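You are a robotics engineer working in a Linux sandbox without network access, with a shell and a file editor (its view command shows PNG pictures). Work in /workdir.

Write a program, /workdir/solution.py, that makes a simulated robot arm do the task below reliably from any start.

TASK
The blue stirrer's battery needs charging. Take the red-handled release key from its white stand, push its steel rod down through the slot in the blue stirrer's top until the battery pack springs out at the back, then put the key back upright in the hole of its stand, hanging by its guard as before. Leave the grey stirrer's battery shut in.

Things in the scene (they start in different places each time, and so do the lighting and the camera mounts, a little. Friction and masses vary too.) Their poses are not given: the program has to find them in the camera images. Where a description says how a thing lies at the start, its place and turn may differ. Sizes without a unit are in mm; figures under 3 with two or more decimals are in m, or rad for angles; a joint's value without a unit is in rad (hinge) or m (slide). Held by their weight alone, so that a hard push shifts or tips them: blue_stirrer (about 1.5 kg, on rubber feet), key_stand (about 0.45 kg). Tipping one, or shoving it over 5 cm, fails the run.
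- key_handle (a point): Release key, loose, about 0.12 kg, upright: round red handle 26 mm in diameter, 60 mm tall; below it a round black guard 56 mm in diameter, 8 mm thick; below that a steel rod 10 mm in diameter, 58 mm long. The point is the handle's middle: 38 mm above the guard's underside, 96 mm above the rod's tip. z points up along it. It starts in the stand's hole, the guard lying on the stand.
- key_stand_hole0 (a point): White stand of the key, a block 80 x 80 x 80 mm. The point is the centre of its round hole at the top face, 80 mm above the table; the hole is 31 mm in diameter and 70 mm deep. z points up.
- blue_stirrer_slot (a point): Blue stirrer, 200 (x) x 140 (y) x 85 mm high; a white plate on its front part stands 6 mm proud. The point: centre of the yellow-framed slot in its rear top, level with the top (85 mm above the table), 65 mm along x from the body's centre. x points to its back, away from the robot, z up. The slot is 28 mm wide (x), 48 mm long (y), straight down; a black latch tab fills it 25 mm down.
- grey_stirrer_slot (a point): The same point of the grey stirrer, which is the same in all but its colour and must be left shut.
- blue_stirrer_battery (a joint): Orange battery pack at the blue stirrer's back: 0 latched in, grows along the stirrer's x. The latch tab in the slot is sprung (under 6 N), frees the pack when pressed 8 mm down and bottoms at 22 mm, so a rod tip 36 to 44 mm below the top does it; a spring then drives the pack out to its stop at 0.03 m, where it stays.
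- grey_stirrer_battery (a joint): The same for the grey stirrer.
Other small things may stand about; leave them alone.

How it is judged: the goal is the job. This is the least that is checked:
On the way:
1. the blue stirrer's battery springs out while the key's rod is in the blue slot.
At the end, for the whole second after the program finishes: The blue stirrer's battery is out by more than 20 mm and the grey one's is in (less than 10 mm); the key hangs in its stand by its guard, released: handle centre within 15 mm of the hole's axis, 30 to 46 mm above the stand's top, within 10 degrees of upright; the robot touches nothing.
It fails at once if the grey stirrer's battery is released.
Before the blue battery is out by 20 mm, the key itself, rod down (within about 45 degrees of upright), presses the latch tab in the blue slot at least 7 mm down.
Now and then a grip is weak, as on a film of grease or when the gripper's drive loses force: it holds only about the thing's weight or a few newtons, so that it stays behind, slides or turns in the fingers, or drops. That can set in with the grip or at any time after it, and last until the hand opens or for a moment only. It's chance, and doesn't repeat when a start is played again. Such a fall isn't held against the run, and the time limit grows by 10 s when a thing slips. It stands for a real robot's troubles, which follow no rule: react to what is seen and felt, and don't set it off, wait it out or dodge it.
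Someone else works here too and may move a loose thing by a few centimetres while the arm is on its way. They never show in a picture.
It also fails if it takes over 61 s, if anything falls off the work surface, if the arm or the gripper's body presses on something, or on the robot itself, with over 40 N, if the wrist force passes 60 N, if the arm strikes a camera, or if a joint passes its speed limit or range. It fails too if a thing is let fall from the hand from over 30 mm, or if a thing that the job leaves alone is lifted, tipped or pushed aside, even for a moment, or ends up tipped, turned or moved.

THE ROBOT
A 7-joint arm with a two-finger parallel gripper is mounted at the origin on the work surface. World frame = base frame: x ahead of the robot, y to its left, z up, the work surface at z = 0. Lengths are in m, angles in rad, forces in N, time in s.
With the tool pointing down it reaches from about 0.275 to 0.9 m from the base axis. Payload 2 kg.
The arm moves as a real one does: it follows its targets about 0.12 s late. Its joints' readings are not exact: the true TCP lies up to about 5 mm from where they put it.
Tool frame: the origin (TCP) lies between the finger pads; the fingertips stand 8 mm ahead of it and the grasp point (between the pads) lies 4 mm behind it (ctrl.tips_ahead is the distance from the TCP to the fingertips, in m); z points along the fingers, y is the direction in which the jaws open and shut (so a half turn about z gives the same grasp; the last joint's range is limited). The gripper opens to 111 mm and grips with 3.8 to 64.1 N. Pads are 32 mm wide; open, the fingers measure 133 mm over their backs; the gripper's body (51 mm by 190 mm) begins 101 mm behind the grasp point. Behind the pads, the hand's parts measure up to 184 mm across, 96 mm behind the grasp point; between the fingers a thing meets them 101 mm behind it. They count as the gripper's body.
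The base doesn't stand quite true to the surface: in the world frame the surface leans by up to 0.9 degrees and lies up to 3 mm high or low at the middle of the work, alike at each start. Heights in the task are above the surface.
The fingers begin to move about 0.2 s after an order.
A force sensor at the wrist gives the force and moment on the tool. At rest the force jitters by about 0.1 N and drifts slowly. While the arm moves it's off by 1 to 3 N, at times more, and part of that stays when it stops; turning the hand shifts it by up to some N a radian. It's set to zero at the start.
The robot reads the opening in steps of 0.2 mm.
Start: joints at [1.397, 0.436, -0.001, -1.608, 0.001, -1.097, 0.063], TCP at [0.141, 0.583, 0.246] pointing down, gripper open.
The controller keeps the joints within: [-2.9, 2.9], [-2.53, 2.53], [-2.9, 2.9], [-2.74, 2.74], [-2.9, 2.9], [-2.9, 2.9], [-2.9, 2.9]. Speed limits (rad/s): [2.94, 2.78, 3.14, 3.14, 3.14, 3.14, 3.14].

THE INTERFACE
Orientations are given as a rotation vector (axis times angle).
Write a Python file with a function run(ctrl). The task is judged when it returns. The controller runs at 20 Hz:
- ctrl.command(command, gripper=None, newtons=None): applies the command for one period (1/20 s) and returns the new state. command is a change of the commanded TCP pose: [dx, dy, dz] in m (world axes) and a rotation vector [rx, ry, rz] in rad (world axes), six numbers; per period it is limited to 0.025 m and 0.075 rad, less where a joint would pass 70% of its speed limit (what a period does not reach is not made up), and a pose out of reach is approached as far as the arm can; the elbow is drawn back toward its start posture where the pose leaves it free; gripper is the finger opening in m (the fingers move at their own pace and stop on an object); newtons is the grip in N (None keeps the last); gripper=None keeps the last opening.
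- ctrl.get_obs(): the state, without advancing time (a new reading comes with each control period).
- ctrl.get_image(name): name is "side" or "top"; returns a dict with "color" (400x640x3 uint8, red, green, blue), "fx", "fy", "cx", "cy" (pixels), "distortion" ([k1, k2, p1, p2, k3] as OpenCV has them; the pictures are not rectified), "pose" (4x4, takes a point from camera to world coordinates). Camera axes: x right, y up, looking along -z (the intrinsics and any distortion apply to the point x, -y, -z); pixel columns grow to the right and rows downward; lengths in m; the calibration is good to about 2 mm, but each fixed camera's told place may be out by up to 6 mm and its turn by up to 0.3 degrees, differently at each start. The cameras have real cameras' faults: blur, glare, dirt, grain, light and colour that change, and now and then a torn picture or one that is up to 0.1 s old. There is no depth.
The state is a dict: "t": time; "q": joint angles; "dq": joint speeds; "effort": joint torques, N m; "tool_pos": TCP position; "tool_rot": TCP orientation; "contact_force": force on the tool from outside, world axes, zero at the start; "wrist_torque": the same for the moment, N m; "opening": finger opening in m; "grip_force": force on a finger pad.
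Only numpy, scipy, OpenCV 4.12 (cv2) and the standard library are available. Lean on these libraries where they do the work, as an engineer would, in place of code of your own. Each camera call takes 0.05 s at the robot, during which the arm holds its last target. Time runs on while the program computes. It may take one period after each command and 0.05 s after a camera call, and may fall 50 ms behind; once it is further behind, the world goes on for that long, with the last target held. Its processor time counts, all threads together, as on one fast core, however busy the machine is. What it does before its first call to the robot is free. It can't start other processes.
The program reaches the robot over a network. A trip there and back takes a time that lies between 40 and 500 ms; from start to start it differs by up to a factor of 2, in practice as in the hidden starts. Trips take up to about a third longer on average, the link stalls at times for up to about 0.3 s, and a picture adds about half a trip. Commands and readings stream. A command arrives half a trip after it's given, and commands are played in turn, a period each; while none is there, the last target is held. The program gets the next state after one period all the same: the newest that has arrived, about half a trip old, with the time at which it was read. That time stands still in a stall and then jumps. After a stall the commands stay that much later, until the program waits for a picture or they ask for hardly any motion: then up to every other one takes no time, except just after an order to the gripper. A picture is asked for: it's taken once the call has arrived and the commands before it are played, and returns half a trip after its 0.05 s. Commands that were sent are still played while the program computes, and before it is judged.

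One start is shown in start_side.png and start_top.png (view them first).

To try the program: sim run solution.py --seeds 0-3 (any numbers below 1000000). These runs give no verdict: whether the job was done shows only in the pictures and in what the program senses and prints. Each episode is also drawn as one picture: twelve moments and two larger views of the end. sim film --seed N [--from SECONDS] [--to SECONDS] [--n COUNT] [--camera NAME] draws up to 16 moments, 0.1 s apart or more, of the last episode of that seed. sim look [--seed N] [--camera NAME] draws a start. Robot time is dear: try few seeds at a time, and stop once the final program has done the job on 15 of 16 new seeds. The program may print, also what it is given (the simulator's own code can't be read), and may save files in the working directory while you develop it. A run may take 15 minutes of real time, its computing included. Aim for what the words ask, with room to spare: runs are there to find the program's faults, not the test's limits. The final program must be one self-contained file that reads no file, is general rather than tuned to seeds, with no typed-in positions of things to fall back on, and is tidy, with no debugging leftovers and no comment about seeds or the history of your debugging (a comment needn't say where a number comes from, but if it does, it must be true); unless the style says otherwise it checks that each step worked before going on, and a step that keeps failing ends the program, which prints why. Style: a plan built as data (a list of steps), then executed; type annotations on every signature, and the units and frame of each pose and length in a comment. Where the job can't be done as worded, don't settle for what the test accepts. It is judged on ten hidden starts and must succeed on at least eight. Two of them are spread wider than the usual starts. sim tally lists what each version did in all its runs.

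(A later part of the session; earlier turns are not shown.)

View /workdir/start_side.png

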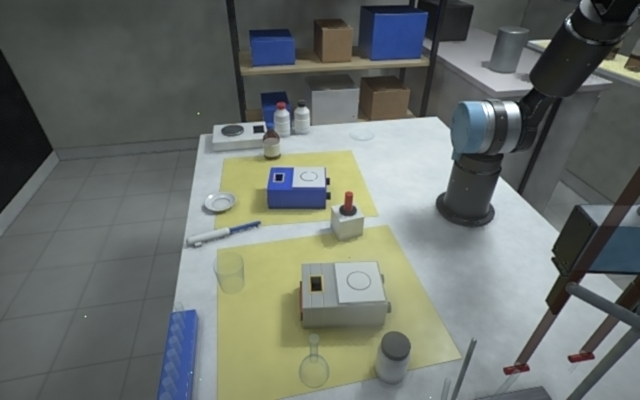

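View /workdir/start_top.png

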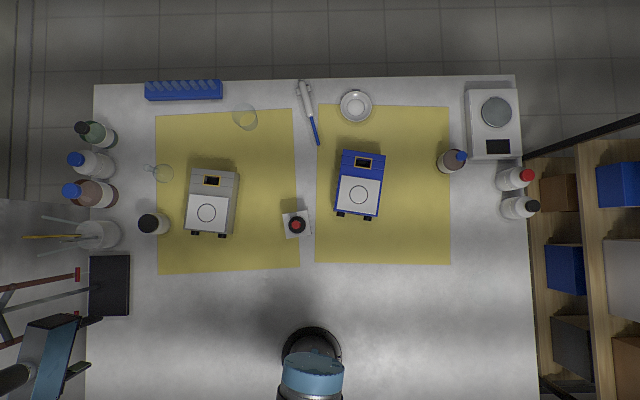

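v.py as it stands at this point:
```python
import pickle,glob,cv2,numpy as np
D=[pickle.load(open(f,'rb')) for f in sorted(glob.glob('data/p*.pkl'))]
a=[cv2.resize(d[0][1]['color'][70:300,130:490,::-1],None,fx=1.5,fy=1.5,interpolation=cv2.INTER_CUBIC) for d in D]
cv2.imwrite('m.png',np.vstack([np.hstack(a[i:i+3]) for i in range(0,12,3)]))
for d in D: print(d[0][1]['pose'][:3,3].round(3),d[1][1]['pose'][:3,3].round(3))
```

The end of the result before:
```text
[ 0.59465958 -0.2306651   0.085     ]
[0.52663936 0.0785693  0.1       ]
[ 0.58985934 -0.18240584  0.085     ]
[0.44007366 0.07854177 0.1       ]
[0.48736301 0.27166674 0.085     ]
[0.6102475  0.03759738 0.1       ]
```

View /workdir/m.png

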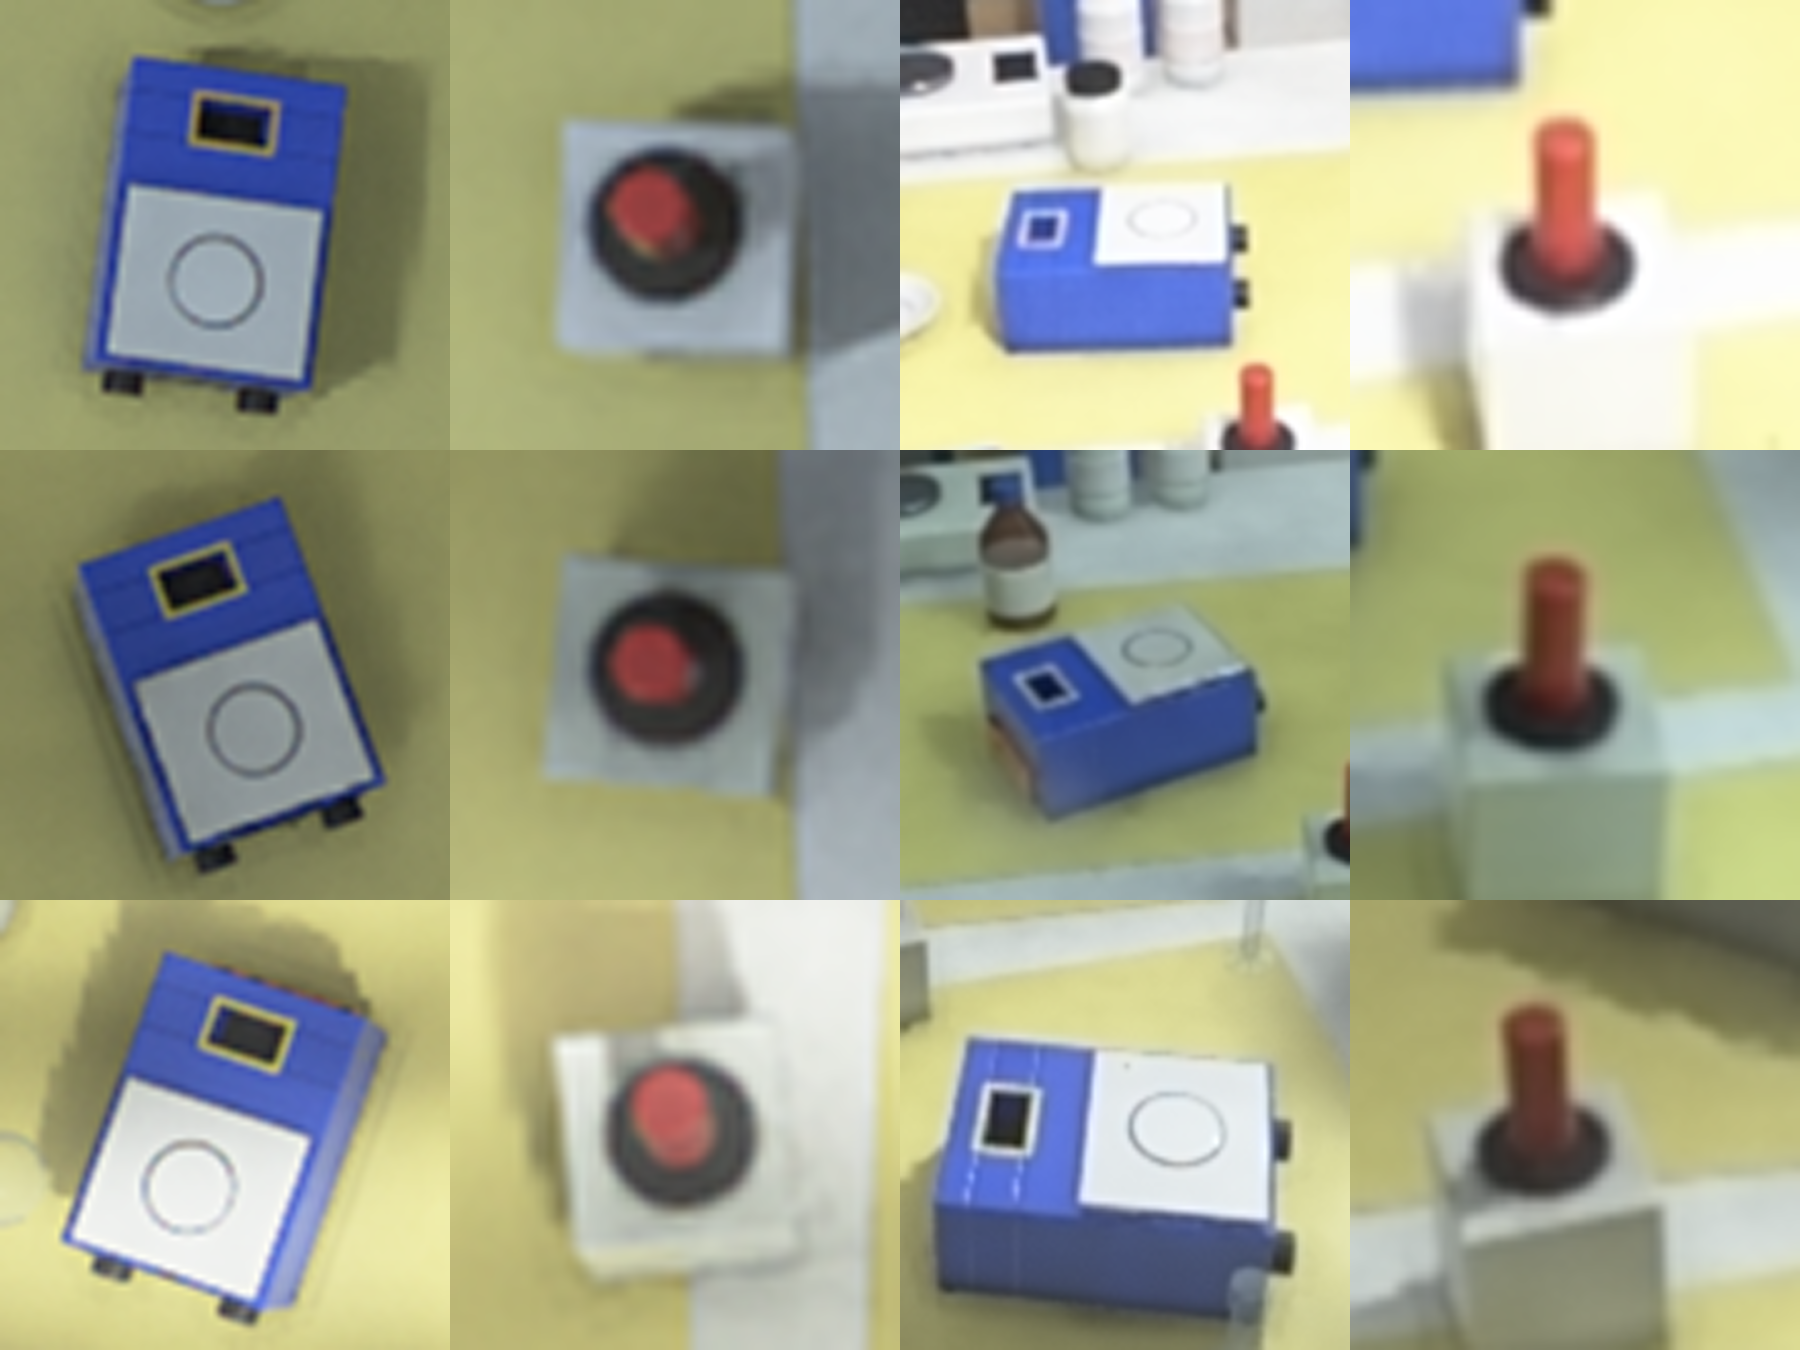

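```bash
cd /workdir; cat > base.py <<'E'
import cv2,numpy as np,pickle,time
from scipy.spatial.transform import Rotation as Rot
class View:
    def __init__(s,d):
        s.rgb=d['color'].astype(np.float32); s.K=np.array([[d['fx'],0,d['cx']],[0,d['fy'],d['cy']],[0,0,1]]); s.D=np.array(d['distortion'],float)
        s.R=d['pose'][:3,:3]@np.diag([1,-1,-1.]); s.o=d['pose'][:3,3].copy()
    def proj(s,P):
        c=(np.asarray(P)-s.o)@s.R; x,y=c[...,0]/c[...,2],c[...,1]/c[...,2]; k1,k2,p1,p2,k3=s.D; r=x*x+y*y; g=1+r*(k1+r*(k2+r*k3))
        return np.stack([(x*g+2*p1*x*y+p2*(r+2*x*x))*s.K[0,0]+s.K[0,2],(y*g+p1*(r+2*y*y)+2*p2*x*y)*s.K[1,1]+s.K[1,2]],-1)
    def at(s,p,z):
        d=s.R@np.append(cv2.undistortPoints(np.array([[p]],float),s.K,s.D).ravel(),1); return s.o+d*(z-s.o[2])/d[2]
    def ortho(s,c,yaw,hx,hy,st):
        X,Y=np.meshgrid(np.arange(-hx,hx+1e-9,st),np.arange(-hy,hy+1e-9,st),indexing='ij')
        P=np.stack([X,Y,0*X],-1)@Rot.from_euler('z',yaw).as_matrix().T+c
        return cv2.remap(s.rgb,s.proj(P).astype(np.float32),None,cv2.INTER_LINEAR)
def key(v):
    im=cv2.GaussianBlur(v.rgb,(0,0),1.5); r=(im[...,0]-np.maximum(im[...,1],im[...,2]))/(im[...,0]+20)
    r[:,:220]=0;r[:,400:]=0;r[:110]=0;r[290:]=0
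    n,l,st,c=cv2.connectedComponentsWithStats((r>r.max()*.6).astype(np.uint8)); return v.at(c[l.flat[r.argmax()]],.125)
def stir(v):
    o=v.ortho(np.array([.55,0,.085]),0,.25,.5,.002); b=(o[...,2]-np.maximum(o[...,0],o[...,1]))/(o[...,2]+20); best=(0,)
    X,Y=np.meshgrid(*[np.arange(-60,61)*.002]*2,indexing='ij')
    for a in np.radians(np.arange(-50,51,2)):
        x,y=X*np.cos(a)+Y*np.sin(a),-X*np.sin(a)+Y*np.cos(a)
        t=((abs(x)<.1)&(abs(y)<.07)&~((abs(x+.035)<.06)&(abs(y)<.064))&~((abs(x-.065)<.018)&(abs(y)<.028))).astype(np.float32)
        m=cv2.matchTemplate(np.clip(b,0,1),t,cv2.TM_CCOEFF_NORMED); i,j=np.unravel_index(m.argmax(),m.shape)
        if m.max()>best[0]: best=(m.max(),np.array([.3+(i+60)*.002+.065*np.cos(a),-.5+(j+60)*.002+.065*np.sin(a),.085]),a)
    return best
def run(ctrl):
    log=[];ims=[];o=ctrl.get_obs();S={'p':o['tool_pos'].copy(),'r':Rot.from_rotvec(o['tool_rot'])}
    def cmd(d,**k):
        o=ctrl.command(d,**k); log.append((S['p'].copy(),o)); return o
    def look(tag):
        a=[ctrl.get_image(n) for n in('top','side')]; o=ctrl.get_obs(); ims.append((tag,a,o)); print(tag,round(o['t'],2),((o['tool_pos']-S['p'])*1e3).round(1),o['contact_force'].round(1),o['opening'],o['grip_force']); return [View(x) for x in a]
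    def move(p,r,T):
        p0,r0=S['p'].copy(),S['r'];w=(r*r0.inv()).as_rotvec();n=int(T*20);u0=0
        for i in range(1,n+1):
            u=.5-.5*np.cos(np.pi*i/n);S['p']=p0+(p-p0)*u;cmd(np.r_[(p-p0),w]*(u-u0));u0=u
        S['r']=r;wait(5)
    def wait(n,**k):
        for i in range(n): cmd(np.zeros(6),**(k if i==0 else {}))
    t,s=look('start');k=key(t);_,sl,a=stir(t)
    def face(p):
        d=s.o-p;return Rot.from_euler('z',np.arctan2(d[1],d[0]))*Rot.from_euler('x',np.pi)
    Z=lambda p,z:np.array([p[0],p[1],z])
    wait(1,gripper=.07,newtons=20)
    move(Z(k,.26),face(k),2.5);move(Z(k,.18),face(k),.6);look('hover')
    move(Z(k,.11),face(k),.8);look('down');wait(25,gripper=0);look('grip')
    move(Z(k,.2),face(k),1);look('lift');move(Z(sl,.2),face(sl),1.5);look('over')
    move(Z(sl,.133),face(sl),3);look('press');move(Z(sl,.2),face(sl),1);look('out');move(Z(k,.2),face(k),1.5)
    move(Z(k,.107),face(k),3);look('set');wait(20,gripper=.07);move(Z(k,.22),face(k),1);look('end')
    pickle.dump((log,ims),open(f'/workdir/data/b{time.time_ns()}.pkl','wb'))
E
cat > v3.py <<'E'
from base import *
import glob
D=[pickle.load(open(f,'rb')) for f in sorted(glob.glob('data/p*.pkl'))]
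A=[];B=[]
for d in D:
    t,s=View(d[0][1]),View(d[1][1]);sc,p,a=stir(t);print(key(t).round(3),round(sc,2),p.round(3),np.degrees(a).round())
    A.append(t.ortho(p,a,.2,.1,.0005))
cv2.imwrite('m.png',np.mean(A,0)[:520,:,::-1].repeat(2,0).repeat(2,1)*1.4)
E
python3 v3.py; sim run base.py --seeds 4-5
```

View /workdir/m.png

```text
[ 0.533 -0.027  0.125] 0.88 [ 0.537 -0.243  0.085] 4.0
[0.538 0.118 0.125] 0.86 [0.605 0.27  0.085] -20.0
[ 0.579 -0.035  0.125] 0.88 [0.63  0.194 0.085] -16.0
[0.443 0.084 0.125] 0.88 [ 0.652 -0.166  0.085] 18.0
[ 0.474 -0.052  0.125] 0.87 [0.694 0.104 0.085] -18.0
[0.529 0.083 0.125] 0.87 [ 0.66  -0.237  0.085] -8.0
[0.535 0.067 0.125] 1.0 [0.698 0.282 0.085] -50.0
[0.531 0.044 0.125] 0.89 [ 0.546 -0.197  0.085] -10.0
[ 0.488 -0.07   0.125] 0.85 [0.524 0.312 0.085] 12.0
[ 0.463 -0.072  0.125] 0.85 [ 0.65  -0.246  0.085] 12.0
[0.556 0.006 0.125] 0.87 [0.613 0.23  0.085] -14.0
[0.61  0.037 0.125] 1.0 [ 0.716 -0.186  0.085] -40.0
seed 4: ran (30.12 s, 0.11 s of it while the program computed)
  peaks (forces smoothed over 0.04 s; joint_speed as a share of its limit): {'wrist_N': 36.59, 'joint_speed': 0.37}
  printed:
    start 0.71 [0. 0. 0.] [-0.2  0.2 -0. ] 0.111241 0.0
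    hover 5.38 [0.3 0.  0.6] [0.2 0.5 0. ] 0.070048 0.0
    down 7.19 [0.2 0.1 0.3] [ 0.4 -0.1  0.2] 0.070048 0.0
    grip 9.19 [ 0.1 -0.   0. ] [ 0.6 -0.  -1.6] 0.025671000000000003 19.92389503866434
    lift 11.24 [ 0.1 -0.1 -0.2] [-0.2  0.4 -1.5] 0.025671000000000003 19.92449127137661
    over 13.72 [-0.2  0.1  0.1] [ 0.1  0.3 -1.1] 0.025671000000000003 19.924268424510956
    press 17.77 [ 0.2 -0.   0.1] [1.4 0.2 3.3] 0.025671000000000003 19.941224455833435
    out 19.86 [-0.  0.  0.] [ 0.2  0.2 -1.5] 0.025671000000000003 19.924114979803562
    set 25.68 [-0.  -0.   2.3] [-7.   3.8 36. ] 0.025671000000000003 19.975186586380005
    end 28.7 [-0.2 -0.1 -0.1] [ 0.2 -0.3 -0.1] 0.070048 0.0
seed 5: ran (28.77 s, 0.09 s of it while the program computed)
  peaks (forces smoothed over 0.04 s; joint_speed as a share of its limit): {'wrist_N': 34.13, 'joint_speed': 0.3}
  printed:
    start 0.73 [0. 0. 0.] [0.  0.2 0.1] 0.111241 0.0
    hover 5.16 [0.3 0.1 0.6] [ 0.3 -0.2 -0. ] 0.070048 0.0
    down 6.83 [0.1 0.1 0.1] [ 0.3 -0.1 -0.2] 0.070048 0.0
    grip 8.78 [0.1 0.  0. ] [ 0.5 -0.1 -0. ] 0.025671000000000003 19.9279622733593
    lift 10.74 [ 0.3 -0.   0.2] [ 0.3 -0.  -1.4] 0.025671000000000003 19.924432709813118
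    over 13.11 [0.3 1.  0.2] [-0.3 -0.2 -1.1] 0.025671000000000003 19.924423210322857
    press 17.03 [ 0.2 -0.  -0. ] [ 1.  -0.3  2.9] 0.025671000000000003 19.934019595384598
    out 18.91 [ 0.1  0.  -0. ] [ 0.1 -0.1 -1. ] 0.025671000000000003 19.924586601555347
    set 24.56 [ 0.1 -0.   2.7] [-7.4  1.2 33.2] 0.025671000000000003 20.002966225147247
    end 27.39 [-0.  -0.1  0. ] [ 0.1  0.  -0.2] 0.070048 0.0
seed 4 drawn, picture: /workdir/pics/film_14_4.png
seed 5 drawn, picture: /workdir/pics/film_14_5.png
2 run
[ WARN:0@1.493] global loadsave.cpp:1063 imwrite_ Unsupported depth image for selected encoder is fallbacked to CV_8U.
```

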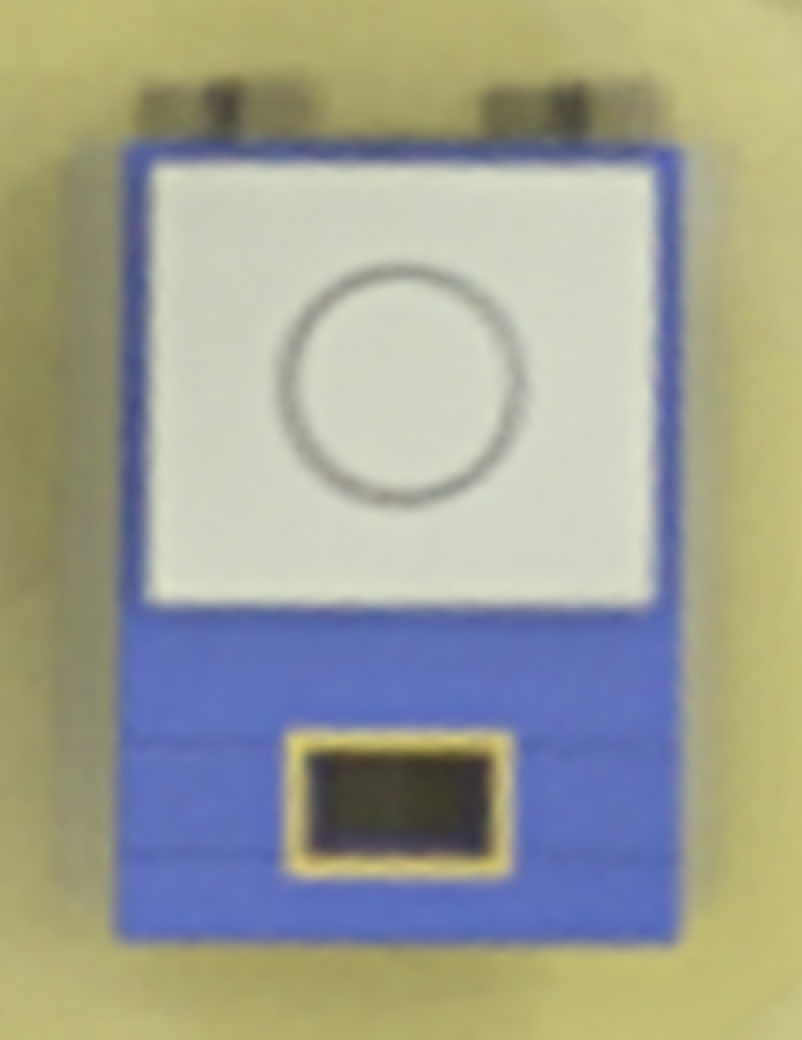

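```bash
cd /workdir; cat > v4.py <<'E'
from base import *
import glob
rows=[];T=[]
for f in sorted(glob.glob('data/b*.pkl')):
    log,ims=pickle.load(open(f,'rb'));r=[]
    for tag,a,o in ims[1:]:
        if tag in('down',):continue
        s=View(a[1]);c=s.proj(o['tool_pos']*[1,1,0]+[0,0,.13])
        r.append(cv2.resize(cv2.getRectSubPix(a[1]['color'],(100,100),tuple(c)),(450,450),interpolation=cv2.INTER_CUBIC))
        if tag in('hover','out','end'):T.append(cv2.resize(a[0]['color'][50:300,130:490],None,fx=1.7,fy=1.7))
    rows+=[np.hstack(r[:4]),np.hstack(r[4:])]
cv2.imwrite('m.png',np.vstack(rows)[...,::-1]);cv2.imwrite('m2.png',np.vstack([np.hstack(T[:3]),np.hstack(T[3:])])[...,::-1])
for i,(p,o) in enumerate(log):
    if 7.1<o['t']<10.5 or 15.5<o['t']<18.5 or 23.8<o['t']<27.5: print(i,round(o['t'],2),round(p[2]*1e3,1),round(o['tool_pos'][2]*1e3,1),o['contact_force'].round(1),o['wrist_torque'].round(2),round(o['opening']*1e3,1),round(o['grip_force'],1))
E
python3 v4.py
```

View /workdir/m.png

View /workdir/m2.png

View /workdir/pics/film_14_5.png

```text
99 7.14 110.0 110.1 [ 0.2 -0.2 -0.2] [-0.02 -0.02  0.01] 70.0 0.0
100 7.19 110.0 110.0 [ 0.4 -0.1  0.1] [-0.02 -0.03  0.01] 70.0 0.0
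101 7.22 110.0 109.9 [ 0.3 -0.2 -0.1] [-0.01 -0.02  0.01] 70.0 0.0
102 7.28 110.0 109.8 [ 0.2 -0.4  0.1] [-0.02 -0.01  0.02] 63.7 0.0
103 7.35 110.0 109.8 [ 0.3 -0.1 -0.2] [-0.02 -0.01  0.  ] 45.4 0.0
104 7.39 110.0 109.9 [ 0.3 -0.4 -0.5] [-0.02 -0.02  0.01] 33.8 0.0
105 7.44 110.0 110.0 [-0.2 -0.2  1.6] [0.   0.04 0.01] 25.7 19.9
106 7.48 110.0 110.1 [ 0.4 -0.1 -0.7] [-0.01 -0.04  0.01] 25.7 19.9
107 7.55 110.0 110.0 [ 0.2 -0.  -0.2] [-0.   -0.09  0.01] 25.7 19.9
108 7.6 110.0 110.0 [ 0.4 -0.1 -0.5] [-0.01 -0.09  0.  ] 25.7 19.9
109 7.62 110.0 110.0 [ 0.3 -0.1 -0.3] [-0.01 -0.09  0.  ] 25.7 19.9
110 7.67 110.0 110.0 [ 0.3 -0.2  0.2] [-0.01 -0.06  0.  ] 25.7 19.9
111 7.75 110.0 110.0 [ 0.4  0.  -0. ] [-0.02 -0.07  0.01] 25.7 19.9
112 7.8 110.0 110.0 [0.  0.  0.1] [-0.01 -0.07  0.01] 25.7 19.9
113 7.84 110.0 110.0 [ 0.3 -0.2 -0. ] [-0.02 -0.07  0.01] 25.7 19.9
114 7.9 110.0 110.0 [0.2 0.  0.1] [-0.03 -0.08  0.01] 25.7 19.9
115 7.95 110.0 110.0 [ 0.2 -0.1 -0.1] [-0.03 -0.08  0.01] 25.7 19.9
116 8.0 110.0 110.0 [ 0.3 -0.1 -0. ] [-0.02 -0.08  0.01] 25.7 19.9
117 8.05 110.0 110.0 [ 0.2 -0.2 -0.2] [-0.02 -0.08  0.01] 25.7 19.9
118 8.06 110.0 110.0 [ 0.3  0.1 -0.1] [-0.03 -0.08  0.  ] 25.7 19.9
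119 8.85 110.6 110.0 [ 0.5 -0.4  0.1] [-0.01 -0.1   0.  ] 25.7 19.9
120 8.88 112.2 110.0 [ 0.2 -0.   0.2] [-0.02 -0.05  0.01] 25.7 19.9
121 8.94 114.9 110.0 [ 0.1 -0.2  0. ] [-0.02 -0.05  0.01] 25.7 19.9
122 8.98 118.6 110.0 [ 0.3 -0.1  0. ] [-0.02 -0.05  0.01] 25.7 19.9
123 9.03 123.2 110.0 [ 0.3 -0.3 -0.4] [-0.02 -0.06  0.  ] 25.7 19.9
124 9.05 128.5 110.0 [ 0.4 -0.1 -1. ] [-0.01 -0.04  0.01] 25.7 19.9
125 9.1 134.6 110.3 [ 0.2 -0.2 -1.2] [-0.   -0.07  0.  ] 25.7 19.9
126 9.2 141.1 112.6 [ 0.2 -0.3 -1.8] [-0.01  0.    0.01] 25.7 19.9
127 9.24 148.0 115.0 [-0.2 -0.2 -1.2] [-0.02  0.01  0.01] 25.7 19.9
128 9.28 155.0 118.3 [-0.4 -0.3 -1.7] [-0.02  0.01  0.01] 25.7 19.9
129 9.28 162.0 118.3 [-0.4 -0.3 -1.7] [-0.02  0.01  0.01] 25.7 19.9
130 9.28 168.9 118.3 [-0.4 -0.3 -1.7] [-0.02  0.01  0.01] 25.7 19.9
131 9.43 175.4 134.6 [-0.2  0.2 -1.7] [-0.02 -0.03  0.02] 25.7 19.9
132 9.49 181.5 143.6 [-0.  -0.5  0.2] [-0.04  0.02  0.01] 25.7 19.9
133 9.55 186.8 149.1 [ 0.4 -0.  -0. ] [-0.   -0.05  0.  ] 25.7 19.9
134 9.6 191.4 151.5 [ 0.9 -0.5 -0.9] [ 0.   -0.08  0.  ] 25.7 19.9
135 9.64 195.1 153.7 [ 0.3 -0.3 -1.9] [-0.02 -0.02  0.01] 25.7 19.9
136 9.7 197.8 158.8 [ 0.1  0.  -1.7] [-0.01  0.02  0.01] 25.7 19.9
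137 9.75 199.4 165.0 [ 0.3 -0.7 -1.6] [-0.01 -0.    0.02] 25.7 19.9
138 9.8 200.0 172.1 [ 0.3 -0.7 -1.2] [ 0.   -0.04  0.  ] 25.7 19.9
139 9.84 200.0 178.0 [-0.2 -0.4 -0.7] [-0.02 -0.02  0.01] 25.7 19.9
140 9.89 200.0 184.6 [-0.2  0.4 -0.2] [-0.   -0.02  0.01] 25.7 19.9
141 9.93 200.0 188.4 [ 0.5  0.4 -0.4] [-0.01 -0.05  0.02] 25.7 19.9
142 10.0 200.0 195.0 [-0.  -0.1 -0.4] [-0.01 -0.03  0.01] 25.7 19.9
143 10.04 200.0 197.6 [ 0.  -0.2 -0.2] [-0.01 -0.03  0.01] 25.7 19.9
226 15.53 139.4 147.4 [-0.1  0.   0.6] [ 0.   -0.01  0.02] 25.7 19.9
227 15.57 138.4 146.8 [ 0.1 -0.1  0.9] [0.01 0.02 0.02] 25.7 19.9
228 15.62 137.5 145.8 [-0.2  0.5  0.9] [0.06 0.09 0.  ] 25.7 19.9
229 15.66 136.7 144.9 [-0.  -0.3  1.4] [0.04 0.1  0.02] 25.7 19.9
230 15.72 135.9 143.5 [-0.2  0.1  1.7] [0.05 0.09 0.01] 25.7 19.9
231 15.78 135.2 141.8 [ 0.  -0.   1.9] [0.06 0.07 0.01] 25.7 19.9
232 15.82 134.6 141.0 [ 0.1 -0.1  2. ] [0.06 0.06 0.  ] 25.7 19.9
233 15.87 134.1 139.8 [ 0.2 -0.2  1.8] [0.05 0.01 0.01] 25.7 19.9
234 15.92 133.7 138.7 [-0.3 -0.2  1.9] [ 0.01 -0.03 -0.  ] 25.7 19.9
235 15.98 133.4 137.5 [ 0.  -0.3  2.3] [ 0.01 -0.07  0.01] 25.7 19.9
236 16.02 133.2 136.8 [ 0.2 -0.4  2.2] [ 0.02 -0.07  0.02] 25.7 19.9
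237 16.08 133.0 136.0 [ 0.6 -0.1  2.5] [ 0.02 -0.09  0.01] 25.7 19.9
238 16.12 133.0 135.4 [ 0.5 -0.1  2.8] [ 0.02 -0.11  0.01] 25.7 19.9
239 16.15 133.0 135.1 [ 0.3 -0.5  2.7] [ 0.01 -0.12  0.01] 25.7 19.9
240 16.23 133.0 134.4 [ 0.6 -0.4  2.5] [ 0.03 -0.16  0.01] 25.7 19.9
241 16.28 133.0 133.9 [ 0.7 -0.1  2.8] [ 0.03 -0.17  0.01] 25.7 19.9
242 16.32 133.0 133.6 [ 0.8 -0.3  2.6] [ 0.03 -0.19  0.02] 25.7 19.9
243 16.38 133.0 133.3 [ 0.9 -0.2  2.9] [ 0.01 -0.22  0.02] 25.7 19.9
244 17.08 133.4 132.9 [ 1.  -0.3  3. ] [-0.02 -0.27  0.02] 25.7 19.9
245 17.13 134.6 133.0 [ 0.9 -0.2  3. ] [-0.02 -0.27  0.02] 25.7 19.9
246 17.18 136.7 133.0 [ 1.1 -0.2  3. ] [-0.02 -0.27  0.02] 25.7 19.9
247 17.23 139.4 133.0 [ 1.  -0.4  3. ] [-0.03 -0.28  0.02] 25.7 19.9
248 17.26 142.8 133.0 [ 1.1 -0.2  3. ] [-0.02 -0.27  0.02] 25.7 19.9
249 17.33 146.8 133.0 [ 1.3 -0.3  3. ] [-0.03 -0.29  0.01] 25.7 19.9
250 17.38 151.3 133.0 [ 1.2 -0.6  3. ] [-0.09 -0.27  0.02] 25.7 19.9
251 17.42 156.1 133.3 [ 0.5 -0.6  2.4] [-0.11 -0.23  0.02] 25.7 19.9
252 17.46 161.3 134.3 [ 0.5 -0.6  1.8] [-0.11 -0.19  0.01] 25.7 19.9
253 17.53 166.5 138.2 [ 0.2 -0.4  1.3] [-0.09 -0.02  0.01] 25.7 19.9
254 17.58 171.7 141.6 [-0.5 -0.5  0.6] [-0.04  0.11  0.01] 25.7 19.9
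255 17.64 176.9 146.3 [-0.7 -0.3 -0.3] [-0.02  0.06  0.01] 25.7 19.9
256 17.67 181.7 148.5 [-0.5 -0.4 -1.1] [-0.02  0.03  0.01] 25.7 19.9
257 17.72 186.2 153.2 [ 0.5 -0.5 -1.8] [-0.04 -0.03  0.02] 25.7 19.9
258 17.78 190.2 160.0 [ 0.3  0.2 -2.2] [-0.03 -0.03  0.02] 25.7 19.9
259 17.83 193.6 165.4 [-0.1 -0.2 -2. ] [-0.   -0.03  0.01] 25.7 19.9
260 17.88 196.3 170.9 [ 0.5 -0.9 -1.5] [-0.04 -0.04  0.02] 25.7 19.9
261 17.92 198.4 174.5 [ 0.7 -0.6 -1.3] [-0.02 -0.02  0.  ] 25.7 19.9
262 17.97 199.6 179.7 [ 0.1 -0.3 -1.7] [-0.01 -0.02  0.01] 25.7 19.9
263 18.02 200.0 185.2 [ 0.6  0.2 -0.3] [-0.02 -0.01  0.01] 25.7 19.9
264 18.07 200.0 189.4 [ 0.5 -0.6 -1.1] [-0.04 -0.01  0.02] 25.7 19.9
265 18.14 200.0 194.0 [ 0.1 -0.4 -0.3] [-0.03 -0.01  0.02] 25.7 19.9
266 18.19 200.0 196.6 [-0.2 -0.1 -0.2] [-0.03  0.01  0.  ] 25.7 19.9
267 18.23 200.0 198.3 [-0.3 -0.4 -0.8] [-0.03  0.    0.02] 25.7 19.9
268 18.28 200.0 199.5 [ 0.  -0.2 -1. ] [-0.02 -0.01  0.01] 25.7 19.9
366 23.82 107.0 109.8 [-6.2  1.3 27.4] [0.25 1.15 0.01] 25.7 20.0
367 23.87 107.0 109.7 [-6.7  1.3 31.6] [0.31 1.26 0.01] 25.7 20.0
368 23.91 107.0 109.7 [-7.3  1.6 34. ] [0.35 1.39 0.01] 25.7 20.0
369 24.59 107.0 109.7 [-7.5  1.2 33.1] [0.29 1.42 0.01] 25.7 20.0
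370 24.64 107.0 109.7 [-7.6  1.2 33.2] [0.3  1.43 0.01] 25.7 20.0
371 24.7 107.0 109.7 [-7.4  1.3 33.1] [0.29 1.42 0.01] 25.7 20.0
372 24.74 107.0 109.7 [-7.2  1.4 33.2] [0.3  1.42 0.  ] 25.7 20.0
373 24.76 107.0 109.7 [-7.5  1.3 33.1] [0.3  1.42 0.01] 25.7 20.0
374 24.85 107.0 109.7 [-7.1  1.2 33. ] [0.31 1.41 0.  ] 25.7 20.0
375 24.91 107.0 109.7 [-7.1  1.3 32.3] [0.32 1.38 0.  ] 25.7 20.0
376 24.95 107.0 109.2 [ 0.1 -0.6 -0.8] [-0.07  0.02  0.02] 28.9 0.0
377 25.0 107.0 108.4 [ 0.1 -0.6 -0.4] [-0.04 -0.01  0.02] 39.4 0.0
378 25.05 107.0 107.6 [ 0.3  0.  -0.1] [-0.04 -0.01  0.01] 52.5 0.0
379 25.1 107.0 107.1 [ 0.3 -0.6 -0.1] [-0.04 -0.02  0.02] 63.7 0.0
380 25.14 107.0 106.8 [ 0.4 -0.6  0.2] [-0.04 -0.02  0.03] 67.3 0.0
381 25.2 107.0 106.7 [ 0.4 -0.5  0.1] [-0.03 -0.02  0.02] 69.3 0.0
382 25.25 107.0 106.7 [ 0.3 -0.5 -0.1] [-0.04 -0.03  0.02] 69.7 0.0
383 25.3 107.0 106.8 [ 0.5 -0.5  0.2] [-0.03 -0.02  0.02] 69.8 0.0
384 25.35 107.0 106.8 [ 0.4 -0.3 -0.1] [-0.03 -0.02  0.02] 70.0 0.0
385 25.41 107.0 106.8 [ 0.6 -0.2  0.3] [-0.03 -0.02  0.02] 70.0 0.0
386 25.44 107.0 106.8 [ 0.4 -0.4 -0. ] [-0.04 -0.02  0.02] 70.0 0.0
387 25.5 107.0 106.8 [ 0.3 -0.5 -0. ] [-0.03 -0.02  0.03] 70.0 0.0
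388 25.54 107.0 106.8 [ 0.1 -0.3  0.3] [-0.03 -0.02  0.02] 70.0 0.0
389 25.59 107.7 106.8 [ 0.1 -0.5  0.1] [-0.03 -0.02  0.02] 70.0 0.0
390 25.65 109.8 106.8 [ 0.3 -0.2 -0.2] [-0.03 -0.02  0.02] 70.0 0.0
391 25.7 113.2 106.8 [ 0.2 -0.3  0.1] [-0.03 -0.02  0.02] 70.0 0.0
392 25.75 117.8 106.8 [ 0.2 -0.2  0. ] [-0.03 -0.02  0.01] 70.0 0.0
393 25.79 123.5 106.8 [ 0.4 -0.5  0.3] [-0.03 -0.02  0.02] 70.0 0.0
394 25.84 130.3 106.9 [ 0.6 -0.3  0.1] [-0.02 -0.01  0.02] 70.0 0.0
395 25.9 137.8 107.2 [-0.  -0.3 -0.6] [-0.02 -0.02  0.01] 70.0 0.0
396 25.93 146.0 108.0 [-0.1 -0.1 -0.7] [-0.02 -0.02  0.01] 70.0 0.0
397 25.98 154.7 109.9 [ 0.2 -0.6 -0.8] [-0.02 -0.03  0.02] 70.0 0.0
398 26.02 163.5 113.7 [-0.  -0.4 -0.6] [-0.03 -0.02  0.02] 70.0 0.0
399 26.11 172.3 123.5 [ 0.  -0.2 -0.4] [-0.02 -0.03  0.01] 70.0 0.0
400 26.16 181.0 130.9 [-1.1  0.2  0. ] [-0.02  0.    0.01] 70.0 0.0
401 26.21 189.2 139.2 [-0.4 -0.   0.1] [-0.01 -0.03  0.02] 70.0 0.0
402 26.25 196.7 146.4 [-0.4 -0.   0.1] [-0.02 -0.    0.01] 70.0 0.0
403 26.28 203.5 152.3 [-0.4 -0.1 -0.2] [-0.01 -0.02  0.01] 70.0 0.0
404 26.32 209.2 159.8 [0.2 0.2 0.1] [-0.04 -0.02  0.02] 70.0 0.0
405 26.38 213.8 170.2 [ 0.4 -0.3 -0.4] [-0.02 -0.04  0.01] 70.0 0.0
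406 26.43 217.2 179.1 [-0.2 -0.1 -1.1] [-0.01 -0.01  0.  ] 70.0 0.0
407 26.49 219.3 188.9 [ 0.8  0.3 -0.4] [-0.02 -0.02  0.  ] 70.0 0.0
408 26.52 220.0 194.2 [ 0.4  0.2 -0.3] [ 0.   -0.01 -0.  ] 70.0 0.0
409 26.57 220.0 201.2 [0.6 0.3 0.9] [-0.03 -0.01  0.02] 70.0 0.0
410 26.64 220.0 207.9 [ 0.4  0.1 -0.2] [-0.02 -0.03  0.01] 70.0 0.0
411 26.71 220.0 213.2 [-0.2 -0.4  0.3] [-0.02  0.01  0.  ] 70.0 0.0
412 26.75 220.0 215.9 [ 0.  -0.2  0.4] [-0.01  0.    0.  ] 70.0 0.0
413 26.8 220.0 218.3 [-0.5 -0.3  0.2] [-0.01  0.01  0.01] 70.0 0.0
```

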